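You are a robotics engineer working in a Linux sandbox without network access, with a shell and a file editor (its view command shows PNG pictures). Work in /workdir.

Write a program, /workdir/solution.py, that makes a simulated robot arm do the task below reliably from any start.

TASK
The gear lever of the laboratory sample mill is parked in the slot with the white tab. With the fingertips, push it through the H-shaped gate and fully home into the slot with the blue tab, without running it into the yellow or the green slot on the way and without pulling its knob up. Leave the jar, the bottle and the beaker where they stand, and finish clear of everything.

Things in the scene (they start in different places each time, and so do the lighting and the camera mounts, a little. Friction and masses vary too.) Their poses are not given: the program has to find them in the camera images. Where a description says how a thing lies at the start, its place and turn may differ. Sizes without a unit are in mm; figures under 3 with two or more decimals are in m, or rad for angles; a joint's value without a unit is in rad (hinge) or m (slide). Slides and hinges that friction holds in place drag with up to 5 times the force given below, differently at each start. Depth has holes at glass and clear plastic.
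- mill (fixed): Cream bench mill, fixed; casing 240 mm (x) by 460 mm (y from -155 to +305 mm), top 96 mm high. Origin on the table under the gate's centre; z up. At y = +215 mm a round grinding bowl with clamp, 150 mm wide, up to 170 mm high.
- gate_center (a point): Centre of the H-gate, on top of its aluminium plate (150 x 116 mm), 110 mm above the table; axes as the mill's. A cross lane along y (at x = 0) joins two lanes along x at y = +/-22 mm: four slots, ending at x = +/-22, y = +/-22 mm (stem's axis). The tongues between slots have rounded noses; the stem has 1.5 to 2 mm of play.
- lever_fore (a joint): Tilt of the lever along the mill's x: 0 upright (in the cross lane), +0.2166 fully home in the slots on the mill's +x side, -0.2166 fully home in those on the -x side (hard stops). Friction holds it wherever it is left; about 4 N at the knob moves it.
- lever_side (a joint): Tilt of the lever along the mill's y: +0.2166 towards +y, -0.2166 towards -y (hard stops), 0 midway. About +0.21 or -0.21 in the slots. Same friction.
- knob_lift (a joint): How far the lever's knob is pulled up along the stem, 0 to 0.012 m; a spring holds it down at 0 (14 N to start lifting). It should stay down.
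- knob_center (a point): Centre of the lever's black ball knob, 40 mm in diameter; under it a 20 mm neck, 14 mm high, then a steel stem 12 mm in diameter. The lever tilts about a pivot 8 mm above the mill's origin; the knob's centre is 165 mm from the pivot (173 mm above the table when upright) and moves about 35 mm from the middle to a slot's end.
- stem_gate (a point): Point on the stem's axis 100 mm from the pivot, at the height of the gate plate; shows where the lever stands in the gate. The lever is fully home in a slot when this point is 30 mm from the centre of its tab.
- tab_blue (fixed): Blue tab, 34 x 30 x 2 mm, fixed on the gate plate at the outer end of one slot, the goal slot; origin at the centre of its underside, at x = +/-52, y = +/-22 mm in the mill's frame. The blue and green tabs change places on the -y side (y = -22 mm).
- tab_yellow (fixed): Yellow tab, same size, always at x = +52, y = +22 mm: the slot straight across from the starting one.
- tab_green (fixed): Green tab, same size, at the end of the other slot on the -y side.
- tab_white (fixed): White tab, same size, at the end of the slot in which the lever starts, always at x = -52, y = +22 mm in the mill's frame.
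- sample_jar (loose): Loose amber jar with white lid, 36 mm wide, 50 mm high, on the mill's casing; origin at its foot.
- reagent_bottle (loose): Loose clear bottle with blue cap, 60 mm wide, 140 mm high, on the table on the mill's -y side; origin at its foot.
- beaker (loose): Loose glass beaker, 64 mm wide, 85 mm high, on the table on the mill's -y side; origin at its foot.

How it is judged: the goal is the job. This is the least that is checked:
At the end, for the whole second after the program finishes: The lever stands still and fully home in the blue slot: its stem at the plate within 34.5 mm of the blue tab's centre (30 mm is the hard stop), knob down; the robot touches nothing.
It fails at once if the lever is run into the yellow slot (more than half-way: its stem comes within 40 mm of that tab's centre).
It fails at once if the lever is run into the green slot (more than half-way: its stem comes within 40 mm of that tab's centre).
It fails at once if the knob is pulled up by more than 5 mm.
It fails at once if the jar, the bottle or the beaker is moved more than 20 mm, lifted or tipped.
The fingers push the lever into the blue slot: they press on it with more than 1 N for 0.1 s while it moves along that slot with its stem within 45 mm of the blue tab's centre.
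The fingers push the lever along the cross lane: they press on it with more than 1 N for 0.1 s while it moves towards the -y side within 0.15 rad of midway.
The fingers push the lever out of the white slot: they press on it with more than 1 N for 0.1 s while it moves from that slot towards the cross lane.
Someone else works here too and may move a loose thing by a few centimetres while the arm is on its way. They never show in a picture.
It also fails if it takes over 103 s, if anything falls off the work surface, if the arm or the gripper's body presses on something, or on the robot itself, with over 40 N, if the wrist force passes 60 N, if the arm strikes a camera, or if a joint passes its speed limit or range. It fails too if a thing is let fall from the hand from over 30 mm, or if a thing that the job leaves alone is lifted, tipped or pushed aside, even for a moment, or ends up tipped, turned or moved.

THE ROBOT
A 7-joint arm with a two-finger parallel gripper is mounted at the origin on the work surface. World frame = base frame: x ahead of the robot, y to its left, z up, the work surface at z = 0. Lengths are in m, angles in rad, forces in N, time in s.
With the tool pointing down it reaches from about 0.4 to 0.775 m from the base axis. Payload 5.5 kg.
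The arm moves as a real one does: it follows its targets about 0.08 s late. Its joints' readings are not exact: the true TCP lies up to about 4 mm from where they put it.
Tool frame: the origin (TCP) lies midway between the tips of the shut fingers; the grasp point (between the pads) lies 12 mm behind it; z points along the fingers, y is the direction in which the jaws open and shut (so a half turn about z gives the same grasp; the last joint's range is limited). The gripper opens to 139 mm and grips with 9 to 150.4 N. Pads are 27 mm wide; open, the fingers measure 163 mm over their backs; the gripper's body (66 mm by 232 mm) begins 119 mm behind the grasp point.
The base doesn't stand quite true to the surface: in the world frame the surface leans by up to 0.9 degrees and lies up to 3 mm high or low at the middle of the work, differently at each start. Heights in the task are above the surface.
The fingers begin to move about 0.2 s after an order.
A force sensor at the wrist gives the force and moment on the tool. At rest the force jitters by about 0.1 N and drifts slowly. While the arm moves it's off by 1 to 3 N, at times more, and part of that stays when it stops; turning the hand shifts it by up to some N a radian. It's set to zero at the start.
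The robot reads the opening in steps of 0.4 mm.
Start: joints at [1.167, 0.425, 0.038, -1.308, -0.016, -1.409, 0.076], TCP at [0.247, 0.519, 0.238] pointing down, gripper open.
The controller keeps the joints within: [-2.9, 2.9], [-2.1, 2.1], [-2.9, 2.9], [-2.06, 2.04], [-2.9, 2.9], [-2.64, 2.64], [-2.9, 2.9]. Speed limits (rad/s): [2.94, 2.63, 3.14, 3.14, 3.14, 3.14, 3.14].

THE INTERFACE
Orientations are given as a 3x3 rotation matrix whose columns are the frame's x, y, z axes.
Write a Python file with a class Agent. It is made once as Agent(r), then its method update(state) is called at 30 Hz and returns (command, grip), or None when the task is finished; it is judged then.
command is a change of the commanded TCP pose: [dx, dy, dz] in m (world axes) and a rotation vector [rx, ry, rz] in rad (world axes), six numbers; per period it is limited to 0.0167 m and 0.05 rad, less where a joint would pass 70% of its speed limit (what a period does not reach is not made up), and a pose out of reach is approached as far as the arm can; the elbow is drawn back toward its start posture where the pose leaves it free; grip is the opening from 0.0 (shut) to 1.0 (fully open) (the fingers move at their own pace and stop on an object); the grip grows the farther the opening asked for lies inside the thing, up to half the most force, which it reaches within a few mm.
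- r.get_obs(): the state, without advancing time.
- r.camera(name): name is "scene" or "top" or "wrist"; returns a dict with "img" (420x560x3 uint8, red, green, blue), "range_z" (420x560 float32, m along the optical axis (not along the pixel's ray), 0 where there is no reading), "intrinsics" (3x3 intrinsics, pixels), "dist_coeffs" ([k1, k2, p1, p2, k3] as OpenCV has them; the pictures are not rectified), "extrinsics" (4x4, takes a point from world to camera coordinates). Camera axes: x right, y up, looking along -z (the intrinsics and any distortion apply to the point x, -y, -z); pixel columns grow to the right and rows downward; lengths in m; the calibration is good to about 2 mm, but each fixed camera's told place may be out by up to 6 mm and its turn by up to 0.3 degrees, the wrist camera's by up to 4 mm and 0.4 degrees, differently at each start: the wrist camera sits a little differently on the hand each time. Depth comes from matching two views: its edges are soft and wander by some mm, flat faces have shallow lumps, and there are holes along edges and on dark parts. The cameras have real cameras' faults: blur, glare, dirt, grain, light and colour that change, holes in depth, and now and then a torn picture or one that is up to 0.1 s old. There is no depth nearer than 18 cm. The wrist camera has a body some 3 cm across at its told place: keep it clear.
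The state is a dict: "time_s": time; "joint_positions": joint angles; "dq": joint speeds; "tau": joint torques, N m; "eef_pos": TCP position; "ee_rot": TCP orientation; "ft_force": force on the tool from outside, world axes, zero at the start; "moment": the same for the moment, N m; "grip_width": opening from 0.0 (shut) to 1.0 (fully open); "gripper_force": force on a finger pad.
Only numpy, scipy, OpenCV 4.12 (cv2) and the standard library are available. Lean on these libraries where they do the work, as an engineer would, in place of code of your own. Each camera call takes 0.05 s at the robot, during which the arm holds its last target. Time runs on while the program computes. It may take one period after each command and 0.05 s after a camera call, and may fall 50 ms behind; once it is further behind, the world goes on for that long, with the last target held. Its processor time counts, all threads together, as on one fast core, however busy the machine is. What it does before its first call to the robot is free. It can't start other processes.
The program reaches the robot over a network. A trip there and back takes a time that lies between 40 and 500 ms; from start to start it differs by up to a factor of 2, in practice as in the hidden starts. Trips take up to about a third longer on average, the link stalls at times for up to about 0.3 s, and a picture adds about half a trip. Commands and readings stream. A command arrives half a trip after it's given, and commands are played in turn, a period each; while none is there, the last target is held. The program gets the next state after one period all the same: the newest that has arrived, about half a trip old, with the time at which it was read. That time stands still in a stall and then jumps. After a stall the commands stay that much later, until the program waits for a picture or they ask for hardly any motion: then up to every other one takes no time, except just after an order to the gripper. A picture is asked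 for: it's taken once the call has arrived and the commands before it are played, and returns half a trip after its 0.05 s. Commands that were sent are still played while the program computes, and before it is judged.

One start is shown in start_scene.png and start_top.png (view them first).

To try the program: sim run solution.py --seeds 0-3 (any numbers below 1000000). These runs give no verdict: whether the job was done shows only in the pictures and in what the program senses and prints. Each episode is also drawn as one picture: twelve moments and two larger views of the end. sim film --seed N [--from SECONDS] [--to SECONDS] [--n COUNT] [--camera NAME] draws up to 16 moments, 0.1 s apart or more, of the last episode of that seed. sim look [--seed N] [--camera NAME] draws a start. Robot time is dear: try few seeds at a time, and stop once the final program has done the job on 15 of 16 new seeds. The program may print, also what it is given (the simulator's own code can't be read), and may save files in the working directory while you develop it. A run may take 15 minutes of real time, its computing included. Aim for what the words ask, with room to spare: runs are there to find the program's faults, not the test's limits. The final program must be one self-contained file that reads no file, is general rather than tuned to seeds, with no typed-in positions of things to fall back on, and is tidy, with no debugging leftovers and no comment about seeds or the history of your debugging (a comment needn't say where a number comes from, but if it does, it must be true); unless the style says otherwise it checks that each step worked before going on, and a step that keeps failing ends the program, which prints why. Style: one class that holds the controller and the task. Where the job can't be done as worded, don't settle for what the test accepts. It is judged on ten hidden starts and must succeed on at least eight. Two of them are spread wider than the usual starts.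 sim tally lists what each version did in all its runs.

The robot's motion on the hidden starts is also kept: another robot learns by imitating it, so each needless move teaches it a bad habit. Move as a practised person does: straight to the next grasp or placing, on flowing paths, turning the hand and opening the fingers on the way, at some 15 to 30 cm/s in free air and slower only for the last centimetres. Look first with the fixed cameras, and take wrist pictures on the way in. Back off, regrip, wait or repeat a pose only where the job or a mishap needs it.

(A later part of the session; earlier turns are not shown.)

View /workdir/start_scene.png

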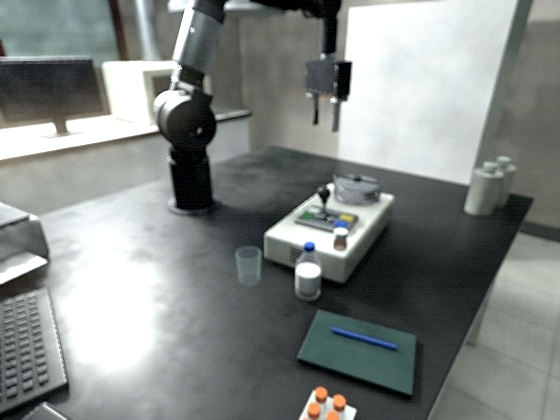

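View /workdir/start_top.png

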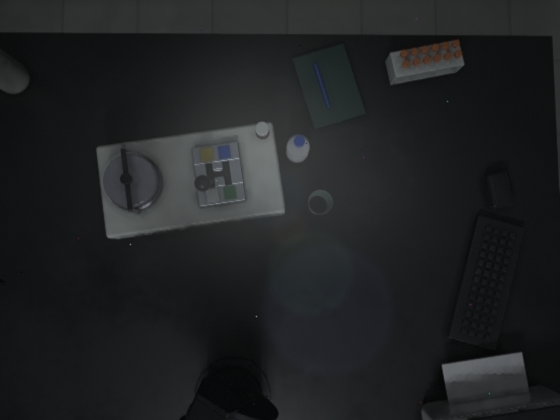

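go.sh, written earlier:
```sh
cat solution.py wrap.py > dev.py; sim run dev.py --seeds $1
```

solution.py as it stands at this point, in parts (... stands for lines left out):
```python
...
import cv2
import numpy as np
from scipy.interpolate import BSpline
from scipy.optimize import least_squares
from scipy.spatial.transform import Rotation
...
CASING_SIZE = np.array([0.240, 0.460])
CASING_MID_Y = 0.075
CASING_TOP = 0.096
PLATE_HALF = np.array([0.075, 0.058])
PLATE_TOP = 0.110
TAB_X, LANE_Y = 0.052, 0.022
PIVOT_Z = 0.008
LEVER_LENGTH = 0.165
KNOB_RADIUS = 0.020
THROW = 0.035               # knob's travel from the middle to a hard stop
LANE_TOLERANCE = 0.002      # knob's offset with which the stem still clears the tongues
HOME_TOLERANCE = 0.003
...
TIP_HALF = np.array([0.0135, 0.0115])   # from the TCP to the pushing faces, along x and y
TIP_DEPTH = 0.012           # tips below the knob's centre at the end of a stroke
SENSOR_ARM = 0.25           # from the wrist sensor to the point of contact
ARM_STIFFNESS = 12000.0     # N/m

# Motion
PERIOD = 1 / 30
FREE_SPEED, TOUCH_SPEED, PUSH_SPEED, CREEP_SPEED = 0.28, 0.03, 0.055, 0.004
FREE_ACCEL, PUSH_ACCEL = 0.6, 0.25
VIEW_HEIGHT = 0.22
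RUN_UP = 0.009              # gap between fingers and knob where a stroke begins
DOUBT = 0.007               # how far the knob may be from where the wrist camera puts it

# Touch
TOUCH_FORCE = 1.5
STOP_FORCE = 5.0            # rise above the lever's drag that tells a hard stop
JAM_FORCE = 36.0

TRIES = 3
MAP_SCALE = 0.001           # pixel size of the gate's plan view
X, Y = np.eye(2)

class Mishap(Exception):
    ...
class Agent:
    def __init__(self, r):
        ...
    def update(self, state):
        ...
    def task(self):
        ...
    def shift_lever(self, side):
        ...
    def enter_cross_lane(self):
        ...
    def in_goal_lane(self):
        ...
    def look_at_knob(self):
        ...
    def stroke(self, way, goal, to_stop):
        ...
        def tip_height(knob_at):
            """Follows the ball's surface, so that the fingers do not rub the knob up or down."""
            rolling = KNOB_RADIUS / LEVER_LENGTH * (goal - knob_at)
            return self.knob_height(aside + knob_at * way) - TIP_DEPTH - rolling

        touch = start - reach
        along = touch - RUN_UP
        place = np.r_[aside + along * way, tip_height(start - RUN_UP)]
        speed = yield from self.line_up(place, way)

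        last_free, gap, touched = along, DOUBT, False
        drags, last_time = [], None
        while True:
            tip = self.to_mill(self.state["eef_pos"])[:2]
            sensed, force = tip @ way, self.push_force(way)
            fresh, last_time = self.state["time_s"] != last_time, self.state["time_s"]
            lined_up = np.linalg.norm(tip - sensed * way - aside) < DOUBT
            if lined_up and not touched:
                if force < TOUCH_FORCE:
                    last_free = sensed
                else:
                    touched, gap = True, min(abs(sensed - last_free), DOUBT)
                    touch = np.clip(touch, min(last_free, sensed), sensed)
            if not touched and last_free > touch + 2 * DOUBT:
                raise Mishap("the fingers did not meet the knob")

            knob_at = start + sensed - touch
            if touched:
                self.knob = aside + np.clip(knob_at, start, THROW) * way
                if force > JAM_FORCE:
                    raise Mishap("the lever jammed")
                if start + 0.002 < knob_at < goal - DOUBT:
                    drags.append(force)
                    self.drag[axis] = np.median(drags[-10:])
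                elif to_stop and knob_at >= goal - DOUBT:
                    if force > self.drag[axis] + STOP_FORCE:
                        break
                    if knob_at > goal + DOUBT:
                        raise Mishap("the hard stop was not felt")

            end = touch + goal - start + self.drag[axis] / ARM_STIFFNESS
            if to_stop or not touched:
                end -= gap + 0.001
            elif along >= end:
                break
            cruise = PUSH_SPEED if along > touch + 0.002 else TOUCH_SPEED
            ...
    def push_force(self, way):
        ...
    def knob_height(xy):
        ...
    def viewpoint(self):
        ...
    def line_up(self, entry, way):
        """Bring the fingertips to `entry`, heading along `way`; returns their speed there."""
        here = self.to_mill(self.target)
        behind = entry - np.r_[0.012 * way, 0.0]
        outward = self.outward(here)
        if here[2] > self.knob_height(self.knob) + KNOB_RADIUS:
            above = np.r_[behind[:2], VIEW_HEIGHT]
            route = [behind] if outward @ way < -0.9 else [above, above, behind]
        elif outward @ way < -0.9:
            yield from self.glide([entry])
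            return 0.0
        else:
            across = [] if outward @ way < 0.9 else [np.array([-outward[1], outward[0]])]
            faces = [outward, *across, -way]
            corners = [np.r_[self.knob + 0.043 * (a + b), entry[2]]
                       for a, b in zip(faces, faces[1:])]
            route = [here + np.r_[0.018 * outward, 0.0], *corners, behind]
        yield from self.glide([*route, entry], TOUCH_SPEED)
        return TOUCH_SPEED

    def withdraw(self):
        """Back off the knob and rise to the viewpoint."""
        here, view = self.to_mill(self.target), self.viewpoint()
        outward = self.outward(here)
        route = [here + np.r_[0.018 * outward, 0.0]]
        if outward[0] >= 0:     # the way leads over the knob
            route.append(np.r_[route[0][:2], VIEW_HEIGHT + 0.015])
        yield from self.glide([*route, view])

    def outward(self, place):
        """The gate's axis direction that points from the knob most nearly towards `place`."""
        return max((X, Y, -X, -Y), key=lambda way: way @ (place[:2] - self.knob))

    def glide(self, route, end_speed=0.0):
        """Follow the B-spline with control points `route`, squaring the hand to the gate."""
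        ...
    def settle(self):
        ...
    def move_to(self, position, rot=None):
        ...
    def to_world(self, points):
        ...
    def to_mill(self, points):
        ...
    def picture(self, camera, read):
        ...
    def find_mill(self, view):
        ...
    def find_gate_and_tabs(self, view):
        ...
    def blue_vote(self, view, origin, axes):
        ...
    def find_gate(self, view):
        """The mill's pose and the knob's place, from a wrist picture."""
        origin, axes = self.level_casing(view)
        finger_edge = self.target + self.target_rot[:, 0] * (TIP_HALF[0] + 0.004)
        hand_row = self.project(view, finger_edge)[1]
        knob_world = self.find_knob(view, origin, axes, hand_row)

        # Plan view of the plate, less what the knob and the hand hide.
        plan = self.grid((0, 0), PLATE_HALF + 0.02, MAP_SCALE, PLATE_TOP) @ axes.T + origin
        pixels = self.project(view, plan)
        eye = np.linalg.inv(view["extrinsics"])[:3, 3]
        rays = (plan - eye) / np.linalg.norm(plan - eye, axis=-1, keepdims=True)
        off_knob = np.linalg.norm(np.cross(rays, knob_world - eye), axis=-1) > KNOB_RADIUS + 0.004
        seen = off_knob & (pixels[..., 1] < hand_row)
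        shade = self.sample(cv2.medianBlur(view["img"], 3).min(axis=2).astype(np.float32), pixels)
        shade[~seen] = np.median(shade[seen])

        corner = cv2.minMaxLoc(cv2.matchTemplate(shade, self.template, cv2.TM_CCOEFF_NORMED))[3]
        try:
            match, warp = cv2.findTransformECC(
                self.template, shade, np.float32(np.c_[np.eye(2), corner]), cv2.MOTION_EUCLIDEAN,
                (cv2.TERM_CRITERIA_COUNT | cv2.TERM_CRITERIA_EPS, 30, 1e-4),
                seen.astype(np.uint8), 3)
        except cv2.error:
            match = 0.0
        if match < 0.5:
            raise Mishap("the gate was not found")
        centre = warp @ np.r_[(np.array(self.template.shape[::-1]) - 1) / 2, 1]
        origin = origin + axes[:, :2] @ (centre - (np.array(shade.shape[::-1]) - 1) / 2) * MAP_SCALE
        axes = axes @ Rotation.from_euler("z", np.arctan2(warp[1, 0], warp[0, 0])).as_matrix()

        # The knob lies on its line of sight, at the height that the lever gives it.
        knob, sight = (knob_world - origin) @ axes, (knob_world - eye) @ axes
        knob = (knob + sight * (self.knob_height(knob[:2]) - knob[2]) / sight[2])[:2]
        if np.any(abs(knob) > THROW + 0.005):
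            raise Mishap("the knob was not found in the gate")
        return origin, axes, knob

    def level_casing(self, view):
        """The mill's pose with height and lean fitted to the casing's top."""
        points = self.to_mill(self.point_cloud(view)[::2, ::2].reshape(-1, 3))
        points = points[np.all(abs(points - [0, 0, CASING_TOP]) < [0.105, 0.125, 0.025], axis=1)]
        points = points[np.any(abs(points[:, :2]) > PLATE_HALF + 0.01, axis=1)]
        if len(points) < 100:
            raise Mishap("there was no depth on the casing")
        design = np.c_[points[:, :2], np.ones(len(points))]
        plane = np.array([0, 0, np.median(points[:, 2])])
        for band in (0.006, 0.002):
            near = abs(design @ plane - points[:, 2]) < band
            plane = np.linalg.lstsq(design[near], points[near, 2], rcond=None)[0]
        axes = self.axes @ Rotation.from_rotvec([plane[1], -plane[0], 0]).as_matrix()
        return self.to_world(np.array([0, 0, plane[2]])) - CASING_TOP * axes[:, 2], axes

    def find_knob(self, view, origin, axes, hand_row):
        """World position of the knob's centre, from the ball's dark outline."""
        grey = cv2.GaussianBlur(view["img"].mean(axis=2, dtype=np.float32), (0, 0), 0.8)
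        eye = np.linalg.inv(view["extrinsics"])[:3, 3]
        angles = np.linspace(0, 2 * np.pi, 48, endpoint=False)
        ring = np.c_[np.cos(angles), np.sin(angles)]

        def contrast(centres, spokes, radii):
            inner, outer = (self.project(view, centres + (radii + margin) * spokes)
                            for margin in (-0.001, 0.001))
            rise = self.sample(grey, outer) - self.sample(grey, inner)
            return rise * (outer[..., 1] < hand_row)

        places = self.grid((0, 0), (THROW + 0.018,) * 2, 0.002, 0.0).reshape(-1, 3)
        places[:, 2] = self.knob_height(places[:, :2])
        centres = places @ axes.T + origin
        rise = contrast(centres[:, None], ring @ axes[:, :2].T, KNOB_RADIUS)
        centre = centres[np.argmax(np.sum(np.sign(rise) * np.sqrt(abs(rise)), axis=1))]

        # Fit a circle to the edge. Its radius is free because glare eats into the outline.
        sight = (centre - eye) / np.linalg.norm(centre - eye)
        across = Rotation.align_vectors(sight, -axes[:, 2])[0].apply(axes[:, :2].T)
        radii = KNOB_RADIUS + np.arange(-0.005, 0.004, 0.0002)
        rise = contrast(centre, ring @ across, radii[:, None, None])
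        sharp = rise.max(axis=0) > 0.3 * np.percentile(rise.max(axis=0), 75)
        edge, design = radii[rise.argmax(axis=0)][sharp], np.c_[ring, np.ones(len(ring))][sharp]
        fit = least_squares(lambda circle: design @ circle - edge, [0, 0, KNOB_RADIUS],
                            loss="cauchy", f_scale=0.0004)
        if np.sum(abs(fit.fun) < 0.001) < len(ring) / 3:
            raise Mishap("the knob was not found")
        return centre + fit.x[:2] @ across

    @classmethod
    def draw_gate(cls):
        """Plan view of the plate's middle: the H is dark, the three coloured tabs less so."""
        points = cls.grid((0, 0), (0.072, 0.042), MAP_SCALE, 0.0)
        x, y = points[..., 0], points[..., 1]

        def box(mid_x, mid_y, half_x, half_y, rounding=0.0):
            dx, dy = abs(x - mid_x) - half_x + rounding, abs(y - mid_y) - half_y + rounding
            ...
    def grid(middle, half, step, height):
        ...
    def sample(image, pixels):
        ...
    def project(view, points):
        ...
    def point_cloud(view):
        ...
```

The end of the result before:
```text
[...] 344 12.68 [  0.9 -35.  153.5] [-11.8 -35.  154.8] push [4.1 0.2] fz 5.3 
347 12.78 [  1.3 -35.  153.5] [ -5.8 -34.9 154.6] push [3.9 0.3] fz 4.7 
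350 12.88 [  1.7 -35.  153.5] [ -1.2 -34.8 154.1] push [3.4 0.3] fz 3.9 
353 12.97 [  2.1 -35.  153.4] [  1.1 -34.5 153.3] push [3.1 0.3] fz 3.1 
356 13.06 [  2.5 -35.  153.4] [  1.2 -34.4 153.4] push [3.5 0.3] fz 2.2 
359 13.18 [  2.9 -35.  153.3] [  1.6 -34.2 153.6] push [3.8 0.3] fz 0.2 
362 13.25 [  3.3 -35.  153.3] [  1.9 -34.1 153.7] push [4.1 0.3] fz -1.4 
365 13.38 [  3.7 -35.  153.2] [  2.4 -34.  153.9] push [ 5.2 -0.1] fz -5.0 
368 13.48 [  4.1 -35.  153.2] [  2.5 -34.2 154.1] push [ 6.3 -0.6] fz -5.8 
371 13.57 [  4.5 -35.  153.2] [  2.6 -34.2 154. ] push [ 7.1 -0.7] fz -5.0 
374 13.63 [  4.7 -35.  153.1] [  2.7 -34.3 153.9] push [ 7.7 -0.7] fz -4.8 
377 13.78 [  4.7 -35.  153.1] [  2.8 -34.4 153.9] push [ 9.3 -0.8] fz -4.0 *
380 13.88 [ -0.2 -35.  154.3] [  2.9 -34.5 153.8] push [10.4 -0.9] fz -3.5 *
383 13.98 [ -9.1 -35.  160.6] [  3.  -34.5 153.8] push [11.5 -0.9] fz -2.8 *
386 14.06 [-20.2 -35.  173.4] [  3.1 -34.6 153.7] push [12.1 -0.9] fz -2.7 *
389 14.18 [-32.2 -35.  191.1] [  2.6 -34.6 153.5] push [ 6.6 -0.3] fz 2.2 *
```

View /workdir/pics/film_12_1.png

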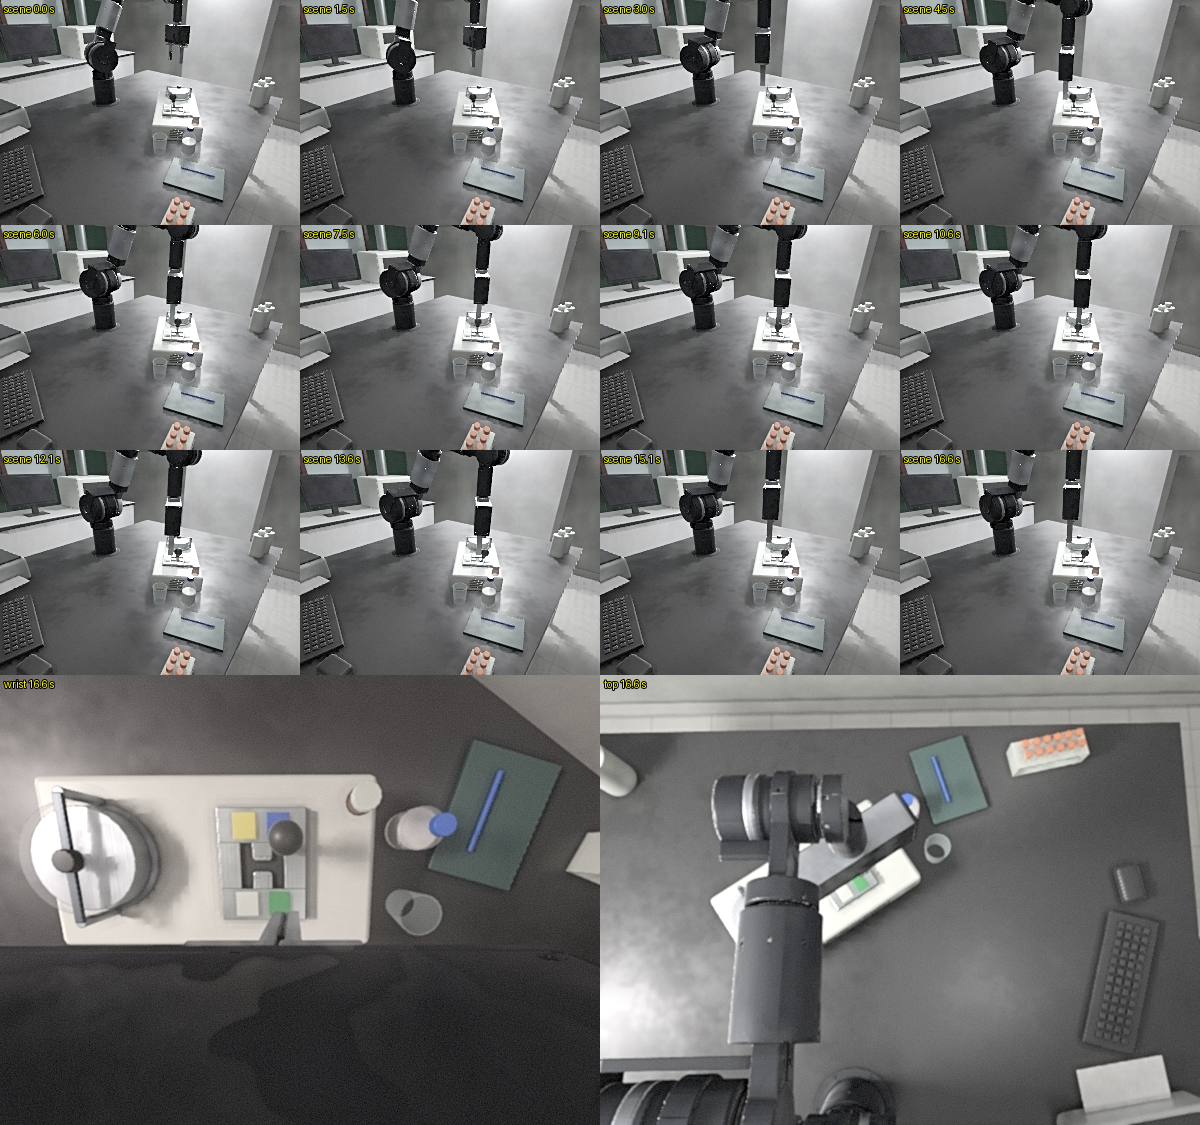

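```bash
cd /workdir; python3 - <<'E'
s=open('solution.py').read()
s=s.replace("cruise = PUSH_SPEED if along > touch + 0.002 else TOUCH_SPEED","cruise = PUSH_SPEED if touched else TOUCH_SPEED")
s=s.replace("0.28, 0.03, 0.055, 0.004","0.28, 0.032, 0.06, 0.006")
s=s.replace("STOP_FORCE = 5.0","STOP_FORCE = 4.0")
s=s.replace("route = [here + np.r_[0.018 * outward, 0.0], *corners, behind]","route = [*self.back_off(here), *corners, behind]")
s=s.replace("""        outward = self.outward(here)
        route = [here + np.r_[0.018 * outward, 0.0]]
        if outward[0] >= 0:     # the way leads over the knob
            route.append(np.r_[route[0][:2], VIEW_HEIGHT + 0.015])
""","""        route = self.back_off(here)
        if self.outward(here)[0] >= 0:      # the way leads over the knob
            route.append(np.r_[route[-1][:2], VIEW_HEIGHT + 0.015])
""")
s=s.replace('''    def outward(self, place):''','''    def back_off(self, place):
        """Control points that take the fingers straight off the knob, without dragging it."""
        return [place + np.r_[distance * self.outward(place), 0.0] for distance in (0.010, 0.022)]

    def outward(self, place):''')
open('solution.py','w').write(s)
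E
cat > st.py <<'E'
import pickle,sys,numpy as np,glob,os
np.set_printoptions(precision=1,suppress=True,linewidth=200)
for f in sorted(glob.glob('data/r*.pkl'),key=os.path.getmtime)[-int(sys.argv[1]):]:
  log,pics,marks,m0=pickle.load(open(f,'rb'));print(f)
  for a,b,w,o,M in marks:
    L=log[a:min(b+22,len(log))];P=np.array([(l[0]['eef_pos']-o)@M for l in L])*1e3;C=np.array([(l[1]-o)@M for l in L])*1e3
    m=np.array([(l[0]['moment']-m0)@M/.25 for l in L]);F=m[:,1]*w[0]-m[:,0]*w[1];fz=np.array([l[0]['ft_force'][2] for l in L]);s=P[:,:2]@w;c=C[:,:2]@w
    lat=P[:,:2]@[-w[1],w[0]];lf=lat[b-a-1]
    i=np.argmax((F>1.5)&(abs(lat-lf)<7));v=np.diff(c[:b-a]);creep=(v[-80:]<.25)&(v[-80:]>-.01)
    pre=F[max(i-10,0):i-1]
    print('  ',w,'touch %.1f end %.1f travel %.1f cmd-end %.1f | pre %.1f..%.1f Fmax %.1f fz %.1f..%.1f creep %.2fs'%(s[i],s.max(),s.max()-s[i],c.max()-s.max(),pre.min(),pre.max(),F.max(),fz[i:].min(),fz[i:].max(),creep.sum()/30))
E
sh go.sh 2-7; python3 st.py 6
```

```text
seed 2: ran (15.9 s)
  peaks (forces smoothed over 0.04 s; joint_speed as a share of its limit): {'wrist_N': 16.53, 'joint_speed': 0.19}
  printed:
    mill [532.   30.6   5.8] yaw -6
    t=2.6 pic knob [-25.4  34. ] dorigin [-14.2  -6.2  -8.3] votes -225.0
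    t=4.8 stroke [1. 0.] felt [ 4.5  0.  -0. ] drag [8.5 0. ]
    t=5.0 pic knob [-1.1 34.7] dorigin [-4.2  0.8  0.7] votes -225.0
    t=9.3 stroke [-0. -1.] felt [-0.  0. -0.] drag [8.5 6.8]
    t=12.6 stroke [-1. -0.] felt [-0.8 -0.  -0. ] drag [7.1 6.8]
    t=14.1 pic knob [-34.  -35.7] dorigin [-3.   0.4 -0.1] votes -225.0
    The lever is home in the blue slot.
    data/r-0.1373.pkl
seed 3: ran (16.42 s)
  peaks (forces smoothed over 0.04 s; joint_speed as a share of its limit): {'wrist_N': 26.09, 'joint_speed': 0.2}
  printed:
    mill [563.3  -7.    3.9] yaw 9
    t=2.9 pic knob [-24.1  33.2] dorigin [-4.7  5.  -2.7] votes 330.0
    t=5.1 stroke [1. 0.] felt [ 1.2 -0.  -0. ] drag [9.1 0. ]
    t=5.2 pic knob [-0.7 34.3] dorigin [-0.9 -0.   0.1] votes 330.0
    t=10.1 stroke [-0. -1.] felt [-0.  -2.3  0. ] drag [9.1 7.2]
    t=13.6 stroke [1. 0.] felt [ 2.3 -0.  -0. ] drag [7.4 7.2]
    t=14.6 pic knob [ 35.  -34.9] dorigin [-3.   1.7  0.6] votes 330.0
    The lever is home in the blue slot.
    data/r-0.1135.pkl
seed 4: ran (15.8 s)
  peaks (forces smoothed over 0.04 s; joint_speed as a share of its limit): {'wrist_N': 21.27, 'joint_speed': 0.19}
  printed:
    mill [534.   24.1   1.6] yaw -4
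    t=2.7 pic knob [-27.6  33.4] dorigin [-1.4 -0.4 -1.7] votes 303.0
    t=5.0 stroke [1. 0.] felt [0.6 0.  0. ] drag [9.2 0. ]
    t=5.1 pic knob [-0.1 34.3] dorigin [-0.2  0.   0.2] votes 303.0
    t=9.8 stroke [-0. -1.] felt [ 0. -2.  0.] drag [9.2 6.7]
    t=13.0 stroke [1. 0.] felt [1.7 0.  0. ] drag [6.9 6.7]
    t=14.0 pic knob [ 34.6 -34.6] dorigin [-1.6  1.3  0.5] votes 303.0
    The lever is home in the blue slot.
    data/r-0.1139.pkl
seed 5: ran (16.01 s)
  peaks (forces smoothed over 0.04 s; joint_speed as a share of its limit): {'wrist_N': 19.13, 'joint_speed': 0.2}
  printed:
    mill [521.2  -3.2   0.3] yaw -2
    t=2.9 pic knob [-30.   33.8] dorigin [-0.8 -2.3 -2. ] votes -231.0
    t=5.0 stroke [1. 0.] felt [-1.2  0.   0. ] drag [5.8 0. ]
    t=5.1 pic knob [-0.1 33.4] dorigin [1.7 1.  0.3] votes -231.0
    t=9.4 stroke [-0. -1.] felt [0.  0.1 0. ] drag [5.8 4.6]
    t=12.8 stroke [-1. -0.] felt [-1.3  0.   0. ] drag [5.5 4.6]
    t=14.2 pic knob [-34.3 -35.5] dorigin [ 2.8 -0.1  0.1] votes -231.0
    The lever is home in the blue slot.
    data/r-0.1188.pkl
seed 6: ran (18.47 s)
  peaks (forces smoothed over 0.04 s; joint_speed as a share of its limit): {'wrist_N': 26.78, 'joint_speed': 0.23}
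  printed:
    mill [ 526.6 -104.     4.2] yaw 6
    t=3.2 pic knob [-25.2  33.8] dorigin [-3.6  1.2  0.3] votes -299.0
    t=5.4 stroke [1. 0.] felt [ 1.3 -0.  -0. ] drag [8.4 0. ]
    PIC FAIL wrist the knob was not found
    PIC FAIL wrist the knob was not found
    PIC FAIL wrist the knob was not found
    PIC FAIL wrist the knob was not found
    t=5.6 pic knob [-1.  33.7] dorigin [-0.9 -0.1  0.4] votes -299.0
    t=11.7 stroke [-0. -1.] felt [-0. -1. -0.] drag [8.4 6.6]
    t=15.1 stroke [-1. -0.] felt [-0.2 -0.  -0. ] drag [7.2 6.6]
    t=16.6 pic knob [-35.1 -33.7] dorigin [-0.4  0.7  0.5] votes -299.0
    The lever is home in the blue slot.
    data/r-0.1379.pkl
seed 7: ran (17.35 s)
  peaks (forces smoothed over 0.04 s; joint_speed as a share of its limit): {'wrist_N': 26.83, 'joint_speed': 0.19}
  printed:
    mill [488.2   0.6   0.7] yaw -2
    t=2.7 pic knob [-31.9  33.9] dorigin [-5.2  1.2  2. ] votes 324.0
    t=5.2 stroke [1. 0.] felt [ 2.1 -0.  -0. ] drag [9.4 0. ]
    t=5.3 pic knob [-1.4 34.3] dorigin [-1.6  0.1  0.6] votes 324.0
    t=9.9 stroke [-0. -1.] felt [ 0.  -2.6 -0. ] drag [9.4 6.6]
    t=14.4 stroke [1. 0.] felt [ 1.6 -0.   0. ] drag [6.2 6.6]
    t=15.3 pic knob [ 34.6 -34.8] dorigin [-3.   2.5  0.4] votes 324.0
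    The lever is home in the blue slot.
    data/r-0.1185.pkl
seed 2 drawn, picture: /workdir/pics/film_18_2.png
seed 3 drawn, picture: /workdir/pics/film_18_3.png
seed 4 drawn, picture: /workdir/pics/film_18_4.png
seed 5 drawn, picture: /workdir/pics/film_18_5.png
seed 6 drawn, picture: /workdir/pics/film_18_6.png
seed 7 drawn, picture: /workdir/pics/film_18_7.png
6 run
data/r-0.1135.pkl
   [1. 0.] touch -55.7 end -31.9 travel 23.8 cmd-end 0.4 | pre -0.1..0.5 Fmax 9.1 fz -1.3..7.0 creep 0.30s
   [-0. -1.] touch -65.3 end 6.1 travel 71.5 cmd-end 15.1 | pre -0.2..0.2 Fmax 19.1 fz -7.2..18.5 creep 1.70s
   [1. 0.] touch -33.3 end 4.4 travel 37.6 cmd-end 3.9 | pre -0.0..0.4 Fmax 19.3 fz -3.2..14.8 creep 1.40s
data/r-0.1188.pkl
   [1. 0.] touch -64.7 end -33.4 travel 31.3 cmd-end -0.8 | pre -0.4..-0.0 Fmax 6.0 fz -3.6..3.8 creep 0.27s
   [-0. -1.] touch -67.5 end 3.5 travel 71.1 cmd-end 15.3 | pre -0.4..0.3 Fmax 14.1 fz -2.8..13.9 creep 1.30s
   [-1. -0.] touch -33.6 end 3.3 travel 36.9 cmd-end 3.3 | pre -0.1..0.2 Fmax 16.8 fz -6.3..5.7 creep 1.27s
data/r-0.1139.pkl
   [1. 0.] touch -60.1 end -32.2 travel 27.9 cmd-end 0.2 | pre -0.2..0.2 Fmax 9.6 fz -0.8..10.2 creep 0.17s
   [-0. -1.] touch -65.7 end 5.7 travel 71.4 cmd-end 15.2 | pre -0.3..0.1 Fmax 16.5 fz -0.7..14.5 creep 1.40s
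   [1. 0.] touch -32.9 end 3.7 travel 36.6 cmd-end 3.6 | pre -0.4..-0.2 Fmax 17.9 fz -3.0..14.5 creep 1.13s
data/r-0.1373.pkl
   [1. 0.] touch -53.9 end -28.6 travel 25.3 cmd-end 0.3 | pre -0.2..-0.0 Fmax 8.5 fz -1.3..7.0 creep 0.03s
   [-0. -1.] touch -67.5 end 3.7 travel 71.2 cmd-end 15.2 | pre -0.6..0.8 Fmax 15.9 fz -3.3..6.1 creep 1.30s
   [-1. -0.] touch -32.4 end 2.7 travel 35.1 cmd-end 4.4 | pre -0.2..0.1 Fmax 17.8 fz -6.6..3.7 creep 1.33s
data/r-0.1185.pkl
   [1. 0.] touch -62.8 end -30.9 travel 31.9 cmd-end 0.4 | pre -0.3..0.0 Fmax 9.5 fz -0.5..8.6 creep 0.10s
   [-0. -1.] touch -65.8 end 6.4 travel 72.3 cmd-end 15.1 | pre -0.4..0.0 Fmax 17.5 fz 0.3..17.3 creep 1.40s
   [1. 0.] touch -33.0 end 4.0 travel 37.0 cmd-end 4.1 | pre -0.2..-0.1 Fmax 21.2 fz -2.0..18.5 creep 2.43s
data/r-0.1379.pkl
   [1. 0.] touch -56.4 end -31.7 travel 24.7 cmd-end 0.2 | pre -0.3..0.1 Fmax 8.5 fz -2.2..6.3 creep 0.10s
   [-0. -1.] touch -66.6 end 4.9 travel 71.4 cmd-end 15.1 | pre -0.4..0.1 Fmax 18.6 fz -5.8..20.3 creep 1.43s
   [-1. -0.] touch -32.3 end 2.1 travel 34.4 cmd-end 4.7 | pre -0.1..0.1 Fmax 16.7 fz -4.5..5.5 creep 1.33s
```

```bash
cd /workdir; cat > t3.py <<'E'
import pickle,cv2,numpy as np,glob,sys,os
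import solution as S
np.set_printoptions(precision=1,suppress=True,linewidth=200)
l=S.least_squares
def ls(*a,**k):
    r=l(*a,**k);print(r.x*1e3,len(r.fun),(abs(r.fun)<.001).sum(),end=" ");return r
S.least_squares=ls
e=cv2.findTransformECC
def ecc(*a):
    r=e(*a);print('  cc %.2f'%r[0],end=' ');return r
cv2.findTransformECC=ecc
ims=[]
for f in sorted(glob.glob('data/r*.pkl'),key=os.path.getmtime)[-int(sys.argv[1]):]:
    log,pics,marks,m0=pickle.load(open(f,'rb'));print(f)
    for n,(cam,c,o,M,t,R) in enumerate(pics):
        if cam!='wrist':continue
        A=S.Agent(None);A.origin,A.axes,A.target,A.target_rot=o,M,t,R
        im=cv2.resize(c['img'][115:235,230:350,::-1],None,fx=3,fy=3,interpolation=cv2.INTER_CUBIC)
        try:
            o2,M2,k=A.find_gate(c);print(k*1e3)
            C=M2@np.r_[k,A.knob_height(k)]+o2;a=np.linspace(0,6.28,30)[:,None]
            for p in (A.project(c,C+.02*(np.cos(a)*M2[:,0]+np.sin(a)*M2[:,1]))-[230,115]+.5)*3-.5: cv2.circle(im,tuple(np.round(p).astype(int)),1,(0,255,0),-1)
        except S.Mishap as x:print(x);cv2.circle(im,(10,10),8,(0,0,255),-1)
        if 1<n<len(pics)-1: ims.append(im)
while len(ims)%4:ims.append(0*ims[0])
cv2.imwrite('pics/w.png',np.vstack([np.hstack(ims[i:i+4]) for i in range(0,len(ims),4)]))
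E
python3 t3.py 8
```

View /workdir/pics/w.png

```text
data/r-0.1252.pkl
[ 1.3  0.8 18.3] 48 45   cc 0.95 [-27.1  34.2]
[ 1.9  0.6 18.5] 30 28   cc 0.96 [-0.5 34.7]
[-0.7 -0.1 18.2] 47 45   cc 0.96 [-34.9 -34.1]
data/r-0.1037.pkl
[-0.2 -0.4 19.3] 43 41   cc 0.83 [-26.8  33.7]
[ 2.  -0.7 19.5] 24 21   cc 0.92 [ 0.1 33.4]
[-0.9 -0.4 19.1] 45 43   cc 0.91 [ 34.7 -34.8]
data/r-0.1135.pkl
[ 0.3 -0.3 19. ] 47 39   cc 0.90 [-24.1  33.2]
[ 2.6  0.3 18.2] 32 25   cc 0.91 [-0.7 34.3]
[ 0.1 -1.1 18.9] 45 39   cc 0.94 [ 35.  -34.9]
data/r-0.1188.pkl
[-0.2  0.3 19.3] 44 39   cc 0.87 [-30.   33.8]
[ 2.   0.4 19.5] 29 24   cc 0.81 [-0.1 33.4]
[ 0.8  0.1 19. ] 46 43   cc 0.93 [-34.3 -35.5]
data/r-0.1139.pkl
[ 0.6 -0.8 19.2] 44 40   cc 0.91 [-27.6  33.4]
[ 1.8  0.4 18.5] 33 27   cc 0.91 [-0.1 34.3]
[-0.9 -1.1 19.2] 45 40   cc 0.94 [ 34.6 -34.6]
data/r-0.1373.pkl
[ 0.8 -0.9 19. ] 45 36   cc 0.78 [-25.4  34. ]
[ 0.9 -0.5 18.9] 28 24   cc 0.80 [-1.1 34.7]
[-1.3 -1.  18.5] 47 40   cc 0.87 [-34.  -35.7]
data/r-0.1185.pkl
[ 1.   0.1 19.4] 43 39   cc 0.88 [-31.9  33.9]
[ 1.2  0.4 19.5] 29 24   cc 0.88 [-1.4 34.3]
[-0.3 -0.2 19.3] 45 41   cc 0.94 [ 34.6 -34.8]
data/r-0.1379.pkl
[-0.9  0.5 19.4] 42 40   cc 0.91 [-25.2  33.8]
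[ 0.2  0.5 19.2] 22 12 the knob was not found
[ 0.8  0.5 19.4] 22 12 the knob was not found
[-0.   0.8 19.7] 24 11 the knob was not found
[ 0.8  0.6 19.4] 23 13 the knob was not found
[ 2.2 -0.4 19.5] 25 20   cc 0.95 [-1.  33.7]
[ 1.1  0.5 20.1] 31 24   cc 0.85 [-35.1 -33.7]
```

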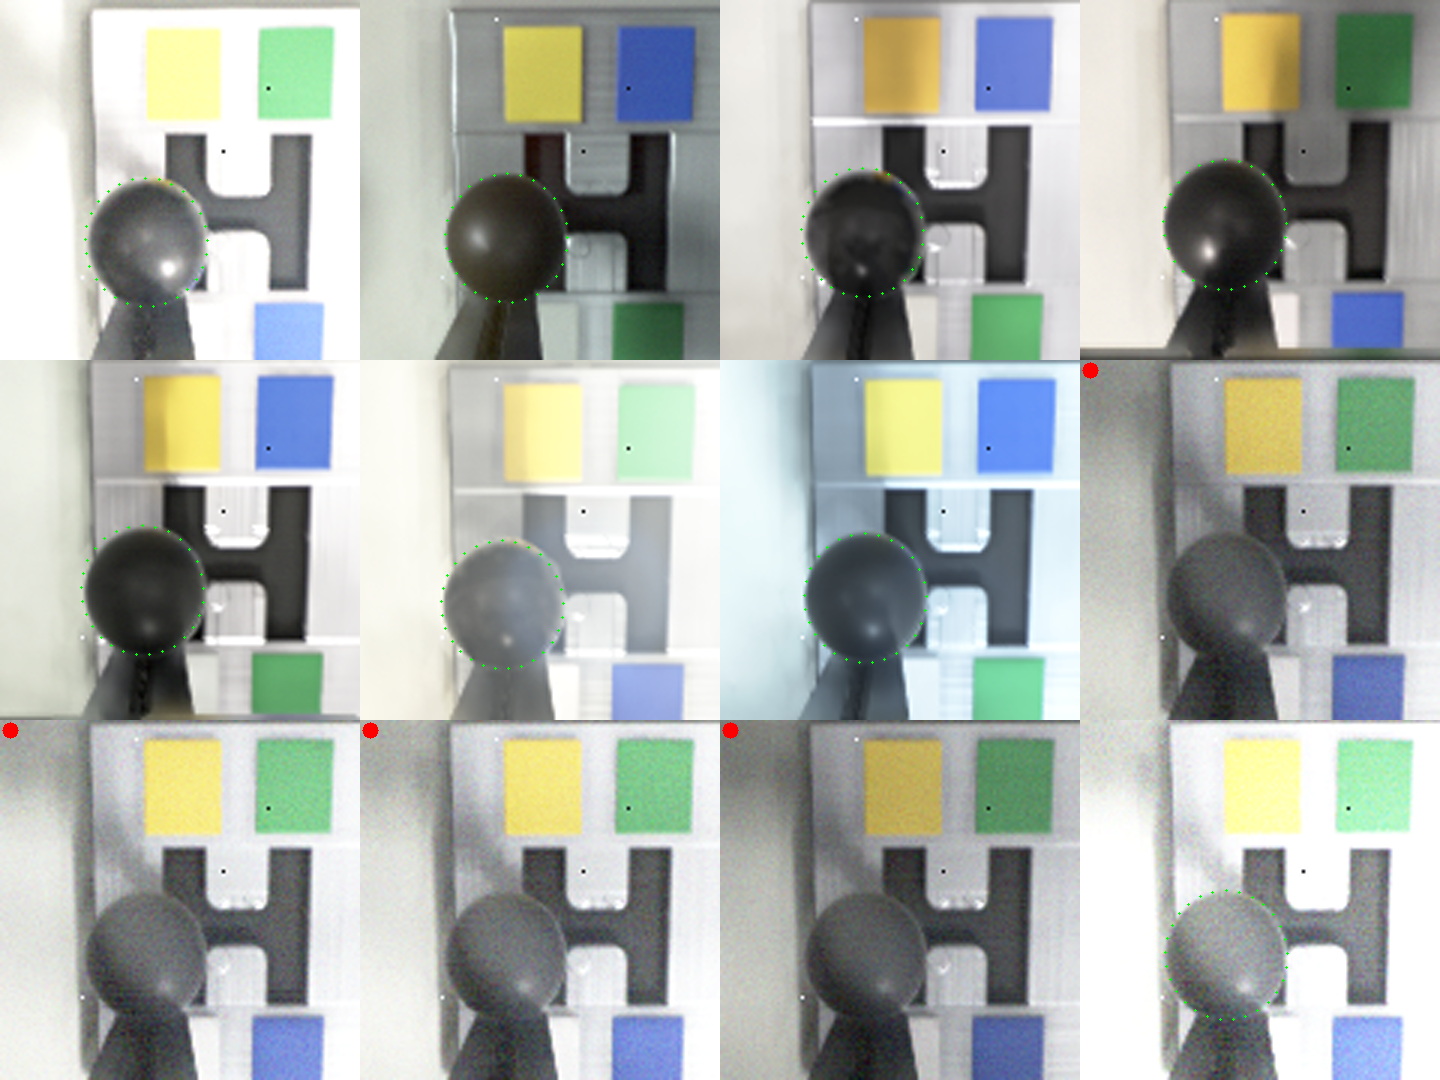

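```bash
cd /workdir; cat > t4.py <<'E'
import pickle,cv2,numpy as np,glob,sys,os
import solution as S
from scipy.optimize import least_squares
np.set_printoptions(precision=1,suppress=True,linewidth=200)
for f in sorted(glob.glob('data/r*.pkl'),key=os.path.getmtime)[-int(sys.argv[1]):]:
    log,pics,marks,m0=pickle.load(open(f,'rb'));print(f)
    for n,(cam,c,o,M,t,R) in enumerate(pics):
        if cam!='wrist':continue
        A=S.Agent(None);A.origin,A.axes,A.target,A.target_rot=o,M,t,R
        try: o2,M2,k=A.find_gate(c)
        except S.Mishap as x:k=np.zeros(2)
        row=A.project(c,t+R[:,0]*.0175)[1]
        P=((A.point_cloud(c)[:int(row)]-o2)@M2).reshape(-1,3);P=P[(abs(P[:,0])<.07)&(abs(P[:,1])<.07)&(P[:,2]>.172)&(P[:,2]<.2)]
        r=least_squares(lambda q:np.linalg.norm(P-q,axis=1)-.02,np.median(P,0)-[0,0,.015],loss='cauchy',f_scale=.001)
        print(k*1e3,'depth-outline',(r.x-np.r_[k,A.knob_height(k)])*1e3,len(P),'%.2f'%(np.median(abs(r.fun))*1e3))
E
python3 t4.py 8
```

```text
data/r-0.1252.pkl
[-27.1  34.2] depth-outline [ 0.2 -0.4 -0.3] 760 0.42
[-0.5 34.7] depth-outline [ 0.3 -0.6 -0.4] 956 0.35
[-34.9 -34.1] depth-outline [-0.2  0.  -0.4] 762 0.39
data/r-0.1037.pkl
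[-26.8  33.7] depth-outline [ 0.5 -0.3 -0.8] 774 0.41
[ 0.1 33.4] depth-outline [ 0.3  0.1 -0.7] 1015 0.34
[ 34.7 -34.8] depth-outline [ 0.4  0.  -0.4] 733 0.39
data/r-0.1135.pkl
[-24.1  33.2] depth-outline [-0.1  0.4 -1. ] 771 0.39
[-0.7 34.3] depth-outline [-0.7 -1.2 -0.5] 982 0.38
[ 35.  -34.9] depth-outline [ 0.1 -0.2 -0.5] 830 0.38
data/r-0.1188.pkl
[-30.   33.8] depth-outline [ 0.   0.3 -0.2] 793 0.35
[-0.1 33.4] depth-outline [ 0.2  0.  -0.4] 1190 0.35
[-34.3 -35.5] depth-outline [ 0.1  0.3 -0.3] 766 0.42
data/r-0.1139.pkl
[-27.6  33.4] depth-outline [ 0.4  0.1 -1. ] 806 0.35
[-0.1 34.3] depth-outline [-0.2 -1.  -0.7] 1072 0.39
[ 34.6 -34.6] depth-outline [ 0.3 -0.3 -0.7] 782 0.40
data/r-0.1373.pkl
[-25.4  34. ] depth-outline [0.6 0.3 0.3] 792 0.40
[-1.1 34.7] depth-outline [ 0.6 -0.4  0.2] 951 0.36
[-34.  -35.7] depth-outline [0.  0.4 0.5] 773 0.38
data/r-0.1185.pkl
[-31.9  33.9] depth-outline [ 0.2  0.1 -0.4] 786 0.37
[-1.4 34.3] depth-outline [ 0.8 -0.2 -0.4] 1029 0.37
[ 34.6 -34.8] depth-outline [ 0.2 -0.2 -0.3] 825 0.37
data/r-0.1379.pkl
[-25.2  33.8] depth-outline [ 0.2  0.3 -0.5] 834 0.39
[0. 0.] depth-outline [-1.2 34.  -3.5] 1028 0.34
[0. 0.] depth-outline [-0.6 33.9 -3.6] 1021 0.35
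[0. 0.] depth-outline [-0.8 34.  -3.6] 1026 0.36
[0. 0.] depth-outline [-0.8 33.9 -3.6] 1024 0.34
[-1.  33.7] depth-outline [-0.2  0.3 -0.5] 1030 0.35
[-35.1 -33.7] depth-outline [ 0.1 -0.6 -0.7] 746 0.43
```

```bash
cd /workdir; python3 - <<'E'
s=open('solution.py').read()
a=s.index("    def find_knob(self");b=s.index("    @classmethod\n    def draw_gate")
s=s[:a]+'''    def find_knob(self, cloud):
        """World position of the knob's centre: a sphere fitted to the depth on top of it."""
        points = self.to_mill(cloud).reshape(-1, 3)
        cap_middle = [0, 0, PIVOT_Z + LEVER_LENGTH + 0.012]
        cap = points[np.all(abs(points - cap_middle) < [0.075, 0.075, 0.016], axis=1)]
        if len(cap) >= 100:
            fit = least_squares(lambda centre: np.linalg.norm(cap - centre, axis=1) - KNOB_RADIUS,
                                np.median(cap, axis=0) - [0, 0, 0.015],
                                loss="cauchy", f_scale=0.001)
            if np.median(abs(fit.fun)) < 0.0015:
                return self.to_world(fit.x)
        raise Mishap("the knob was not found")

'''+s[b:]
s=s.replace('''        origin, axes = self.level_casing(view)
        finger_edge = self.target + self.target_rot[:, 0] * (TIP_HALF[0] + 0.004)
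        hand_row = self.project(view, finger_edge)[1]
        knob_world = self.find_knob(view, origin, axes, hand_row)
''','''        finger_edge = self.target + self.target_rot[:, 0] * (TIP_HALF[0] + 0.004)
        hand_row = int(self.project(view, finger_edge)[1])
        cloud = self.point_cloud(view)[:hand_row]
        origin, axes = self.level_casing(cloud)
        knob_world = self.find_knob(cloud)
''')
s=s.replace('''        # The knob lies on its line of sight, at the height that the lever gives it.
        knob, sight = (knob_world - origin) @ axes, (knob_world - eye) @ axes
        knob = (knob + sight * (self.knob_height(knob[:2]) - knob[2]) / sight[2])[:2]
''','''        knob = (knob_world - origin) @ axes[:, :2]
''')
s=s.replace("def level_casing(self, view):","def level_casing(self, cloud):").replace("self.to_mill(self.point_cloud(view)[::2, ::2].reshape(-1, 3))","self.to_mill(cloud[::2, ::2]).reshape(-1, 3)")
s=s.replace("end -= gap + 0.001","end -= gap")
open('solution.py','w').write(s)
E
python3 t3.py 8; python3 - <<'E'
import pickle,glob,numpy as np,os
np.set_printoptions(precision=2,suppress=True,linewidth=200)
for f in sorted(glob.glob('data/r*.pkl'),key=os.path.getmtime):
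    log,pics,marks,m0=pickle.load(open(f,'rb'));q=np.array([l[0]['joint_positions'] for l in log]);P=np.array([l[0]['eef_pos'] for l in log]);r=np.hypot(*P[:,:2].T);i=q[:,3].argmin()
    print(f,q.min(0),q.max(0),'rmin %.3f'%r.min(),'at q4min r %.3f z %.3f'%(r[i],P[i,2]), q[i,3].round(3))
E
cat > clr.py <<'E'
import solution as S,numpy as np
X,Y=np.eye(2)
def mk(k,p):
    A=S.Agent(None);A.origin=np.zeros(3);A.axes=np.eye(3);A.knob=np.array(k);A.target=np.array(p);A.target_rot=np.diag([1,-1,-1.]);return A
def run(A,g):
    c=np.r_[A.knob,A.knob_height(A.knob)];d=[];v=[]
    for cmd in g:
        p=A.target;e=np.maximum(np.r_[abs(c[:2]-p[:2])-[.0135,.013],p[2]-c[2]],0);d.append(np.linalg.norm(e)-.02);v.append(np.linalg.norm(cmd[:3])*30)
    d=np.array(d)*1e3;i=np.argmax(d>8);return 'min clr after leaving %.1f (first %.1f) T %.2f vmax %.2f'%(d[i:].min(),d.min(),len(d)/30,max(v))
for k in ([0,.034],[0,-.035],[.035,-.035],[-.035,-.035]):
  k=np.array(k)
  for frm in (X,-X,Y,None):
    for way in (X,-X,-Y,'w'):
        if frm is None and isinstance(way,str):continue
        A=mk(k,[0,0,0]);z=A.knob_height(k)
        A.target=A.viewpoint() if frm is None else np.r_[k+frm*.0335,z-.012]
        g=A.withdraw() if isinstance(way,str) else A.line_up(np.r_[k-way*.0425,z-.02],way)
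        if k[0]!=0 and not(frm is None or isinstance(way,str)):continue
        print(k,frm,way,run(A,g))
E
python3 clr.py
```

```text
data/r-0.1252.pkl
[-35.7  25.5 162.6] 749 672   cc 0.95 [-26.9  33.8]
[ -3.8  34.  169.4] 971 910   cc 0.96 [-0.2 34.1]
[-36.9 -34.  165.7] 788 700   cc 0.96 [-35.  -34.1]
data/r-0.1037.pkl
[-30.7  26.5 163.8] 775 694   cc 0.83 [-26.3  33.3]
[ -1.7  33.4 169.2] 1024 950   cc 0.92 [ 0.3 33.5]
[ 31.5 -30.2 165.9] 767 696   cc 0.91 [ 35.1 -34.8]
data/r-0.1135.pkl
[-30.4  37.5 164.1] 771 701   cc 0.90 [-24.2  33.6]
[ -2.1  33.1 169. ] 994 909   cc 0.91 [-1.4 33.1]
[ 32.2 -33.1 165.5] 868 783   cc 0.94 [ 35.1 -35.1]
data/r-0.1188.pkl
[-29.9  29.6 165.1] 808 736   cc 0.87 [-30.   34.1]
[  2.1  34.4 169.5] 1205 1107   cc 0.81 [ 0.1 33.4]
[-31.2 -35.7 165.3] 796 701   cc 0.93 [-34.2 -35.2]
data/r-0.1139.pkl
[-25.9  33.4 164.8] 822 760   cc 0.91 [-27.2  33.5]
[ -0.5  33.5 169. ] 1088 999   cc 0.91 [-0.3 33.4]
[ 33.3 -33.3 165.4] 812 741   cc 0.94 [ 34.9 -34.8]
data/r-0.1373.pkl
[-38.3  26.7 159.8] 698 627   cc 0.78 [-24.8  34.3]
[ -4.5  35.1 170.2] 967 900   cc 0.80 [-0.4 34.3]
[-37.3 -34.6 165.9] 799 731   cc 0.88 [-34.  -35.3]
data/r-0.1185.pkl
[-36.6  33.4 168.3] 815 733   cc 0.88 [-31.8  34.1]
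[ -2.1  34.2 169.6] 1041 962   cc 0.88 [-0.6 34.1]
[ 31.9 -32.3 165.7] 860 774   cc 0.94 [ 34.8 -35. ]
data/r-0.1379.pkl
[-25.5  34.2 167.9] 851 768   cc 0.91 [-24.9  34.1]
[ -2.5  34.  169.5] 1036 960   cc 0.92 [-1.9 34. ]
[ -1.9  33.9 169.4] 1030 969   cc 0.94 [-1.3 34. ]
[ -2.1  34.  169.4] 1038 965   cc 0.93 [-1.5 34. ]
[ -2.1  34.  169.4] 1031 957   cc 0.89 [-1.6 33.9]
[ -2.   33.9 169.5] 1041 969   cc 0.95 [-1.3 34. ]
[-34.8 -34.1 165.5] 789 689   cc 0.85 [-35.  -34.3]
data/r-0.1252.pkl [-0.12  0.17 -0.41 -1.68 -0.02 -1.41  0.08] [ 1.17  0.51  0.04 -1.31  0.14 -1.14  0.59] rmin 0.441 at q4min r 0.441 z 0.228 -1.683
data/r-0.1037.pkl [-0.01  0.22 -0.31 -1.63 -0.02 -1.41 -0.57] [ 1.17  0.55  0.04 -1.31  0.1  -1.16  0.08] rmin 0.445 at q4min r 0.445 z 0.230 -1.633
data/r-0.1135.pkl [-0.    0.22 -0.35 -1.67 -0.02 -1.41 -0.22] [ 1.17  0.47  0.04 -1.31  0.11 -1.11  0.08] rmin 0.437 at q4min r 0.481 z 0.154 -1.668
data/r-0.1188.pkl [ 0.    0.2  -0.4  -1.74 -0.02 -1.41 -0.01] [ 1.17  0.49  0.04 -1.31  0.13 -1.09  0.2 ] rmin 0.420 at q4min r 0.445 z 0.151 -1.743
data/r-0.1139.pkl [ 0.07  0.23 -0.37 -1.68 -0.02 -1.41  0.08] [ 1.17  0.48  0.04 -1.31  0.11 -1.13  0.29] rmin 0.438 at q4min r 0.484 z 0.154 -1.679
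data/r-0.1373.pkl [ 0.06  0.19 -0.37 -1.73 -0.02 -1.41  0.08] [ 1.17  0.49  0.04 -1.31  0.12 -1.1   0.31] rmin 0.440 at q4min r 0.455 z 0.150 -1.728
data/r-0.1185.pkl [ 0.06  0.15 -0.42 -1.83 -0.02 -1.41 -0.03] [ 1.17  0.43  0.04 -1.31  0.11 -1.07  0.24] rmin 0.396 at q4min r 0.408 z 0.152 -1.833
data/r-0.1379.pkl [-0.19  0.14 -0.44 -1.74 -0.02 -1.41 -0.33] [ 1.17  0.54  0.04 -1.31  0.13 -1.14  0.08] rmin 0.393 at q4min r 0.394 z 0.230 -1.736
[0.    0.034] [1. 0.] [1. 0.] min clr after leaving 5.3 (first 0.4) T 1.37 vmax 0.22
[0.    0.034] [1. 0.] [-1. -0.] min clr after leaving 8.1 (first 0.2) T 0.30 vmax 0.08
[0.    0.034] [1. 0.] [-0. -1.] min clr after leaving 9.5 (first 0.4) T 1.00 vmax 0.18
[0.    0.034] [1. 0.] w min clr after leaving 10.5 (first 0.3) T 1.30 vmax 0.24
[0.    0.034] [-1. -0.] [1. 0.] min clr after leaving 8.1 (first 0.2) T 0.30 vmax 0.08
[0.    0.034] [-1. -0.] [-1. -0.] min clr after leaving 5.3 (first 0.4) T 1.37 vmax 0.22
[0.    0.034] [-1. -0.] [-0. -1.] min clr after leaving 9.5 (first 0.4) T 1.00 vmax 0.18
[0.    0.034] [-1. -0.] w min clr after leaving 9.8 (first 0.3) T 0.77 vmax 0.19
[0.    0.034] [0. 1.] [1. 0.] min clr after leaving 8.4 (first 0.9) T 1.00 vmax 0.18
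[0.    0.034] [0. 1.] [-1. -0.] min clr after leaving 8.4 (first 0.9) T 1.00 vmax 0.18
[0.    0.034] [0. 1.] [-0. -1.] min clr after leaving 8.6 (first 0.7) T 0.30 vmax 0.08
[0.    0.034] [0. 1.] w min clr after leaving 8.7 (first 0.8) T 1.17 vmax 0.20
[0.    0.034] None [1. 0.] min clr after leaving 9.0 (first 9.0) T 0.70 vmax 0.19
[0.    0.034] None [-1. -0.] min clr after leaving 9.0 (first 9.0) T 1.33 vmax 0.24
[0.    0.034] None [-0. -1.] min clr after leaving 9.5 (first 9.5) T 1.20 vmax 0.20
[ 0.    -0.035] [1. 0.] [1. 0.] min clr after leaving 5.3 (first 0.4) T 1.37 vmax 0.22
[ 0.    -0.035] [1. 0.] [-1. -0.] min clr after leaving 8.1 (first 0.2) T 0.30 vmax 0.08
[ 0.    -0.035] [1. 0.] [-0. -1.] min clr after leaving 9.5 (first 0.4) T 1.00 vmax 0.18
[ 0.    -0.035] [1. 0.] w min clr after leaving 10.5 (first 0.3) T 1.30 vmax 0.24
[ 0.    -0.035] [-1. -0.] [1. 0.] min clr after leaving 8.1 (first 0.2) T 0.30 vmax 0.08
[ 0.    -0.035] [-1. -0.] [-1. -0.] min clr after leaving 5.3 (first 0.4) T 1.37 vmax 0.22
[ 0.    -0.035] [-1. -0.] [-0. -1.] min clr after leaving 9.5 (first 0.4) T 1.00 vmax 0.18
[ 0.    -0.035] [-1. -0.] w min clr after leaving 9.8 (first 0.3) T 0.77 vmax 0.19
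[ 0.    -0.035] [0. 1.] [1. 0.] min clr after leaving 8.4 (first 0.9) T 1.00 vmax 0.18
[ 0.    -0.035] [0. 1.] [-1. -0.] min clr after leaving 8.4 (first 0.9) T 1.00 vmax 0.18
[ 0.    -0.035] [0. 1.] [-0. -1.] min clr after leaving 8.6 (first 0.7) T 0.30 vmax 0.08
[ 0.    -0.035] [0. 1.] w min clr after leaving 8.3 (first 0.8) T 1.20 vmax 0.20
[ 0.    -0.035] None [1. 0.] min clr after leaving 9.0 (first 9.0) T 0.70 vmax 0.19
[ 0.    -0.035] None [-1. -0.] min clr after leaving 9.0 (first 9.0) T 1.33 vmax 0.24
[ 0.    -0.035] None [-0. -1.] min clr after leaving 9.5 (first 9.5) T 1.20 vmax 0.20
[ 0.035 -0.035] [1. 0.] w min clr after leaving 8.1 (first 0.3) T 1.40 vmax 0.28
[ 0.035 -0.035] [-1. -0.] w min clr after leaving 10.8 (first 0.3) T 0.80 vmax 0.21
[ 0.035 -0.035] [0. 1.] w min clr after leaving 8.7 (first 0.8) T 1.27 vmax 0.25
[ 0.035 -0.035] None [1. 0.] min clr after leaving 9.0 (first 9.0) T 0.73 vmax 0.22
[ 0.035 -0.035] None [-1. -0.] min clr after leaving 9.0 (first 9.0) T 1.47 vmax 0.28
[ 0.035 -0.035] None [-0. -1.] min clr after leaving 9.5 (first 9.5) T 1.33 vmax 0.24
[-0.035 -0.035] [1. 0.] w min clr after leaving 8.0 (first 0.3) T 1.30 vmax 0.24
[-0.035 -0.035] [-1. -0.] w min clr after leaving 10.0 (first 0.3) T 0.77 vmax 0.20
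[-0.035 -0.035] [0. 1.] w min clr after leaving 8.4 (first 0.8) T 1.20 vmax 0.20
[-0.035 -0.035] None [1. 0.] min clr after leaving 9.0 (first 9.0) T 0.70 vmax 0.20
[-0.035 -0.035] None [-1. -0.] min clr after leaving 9.0 (first 9.0) T 1.33 vmax 0.25
[-0.035 -0.035] None [-0. -1.] min clr after leaving 9.5 (first 9.5) T 1.23 vmax 0.20
```

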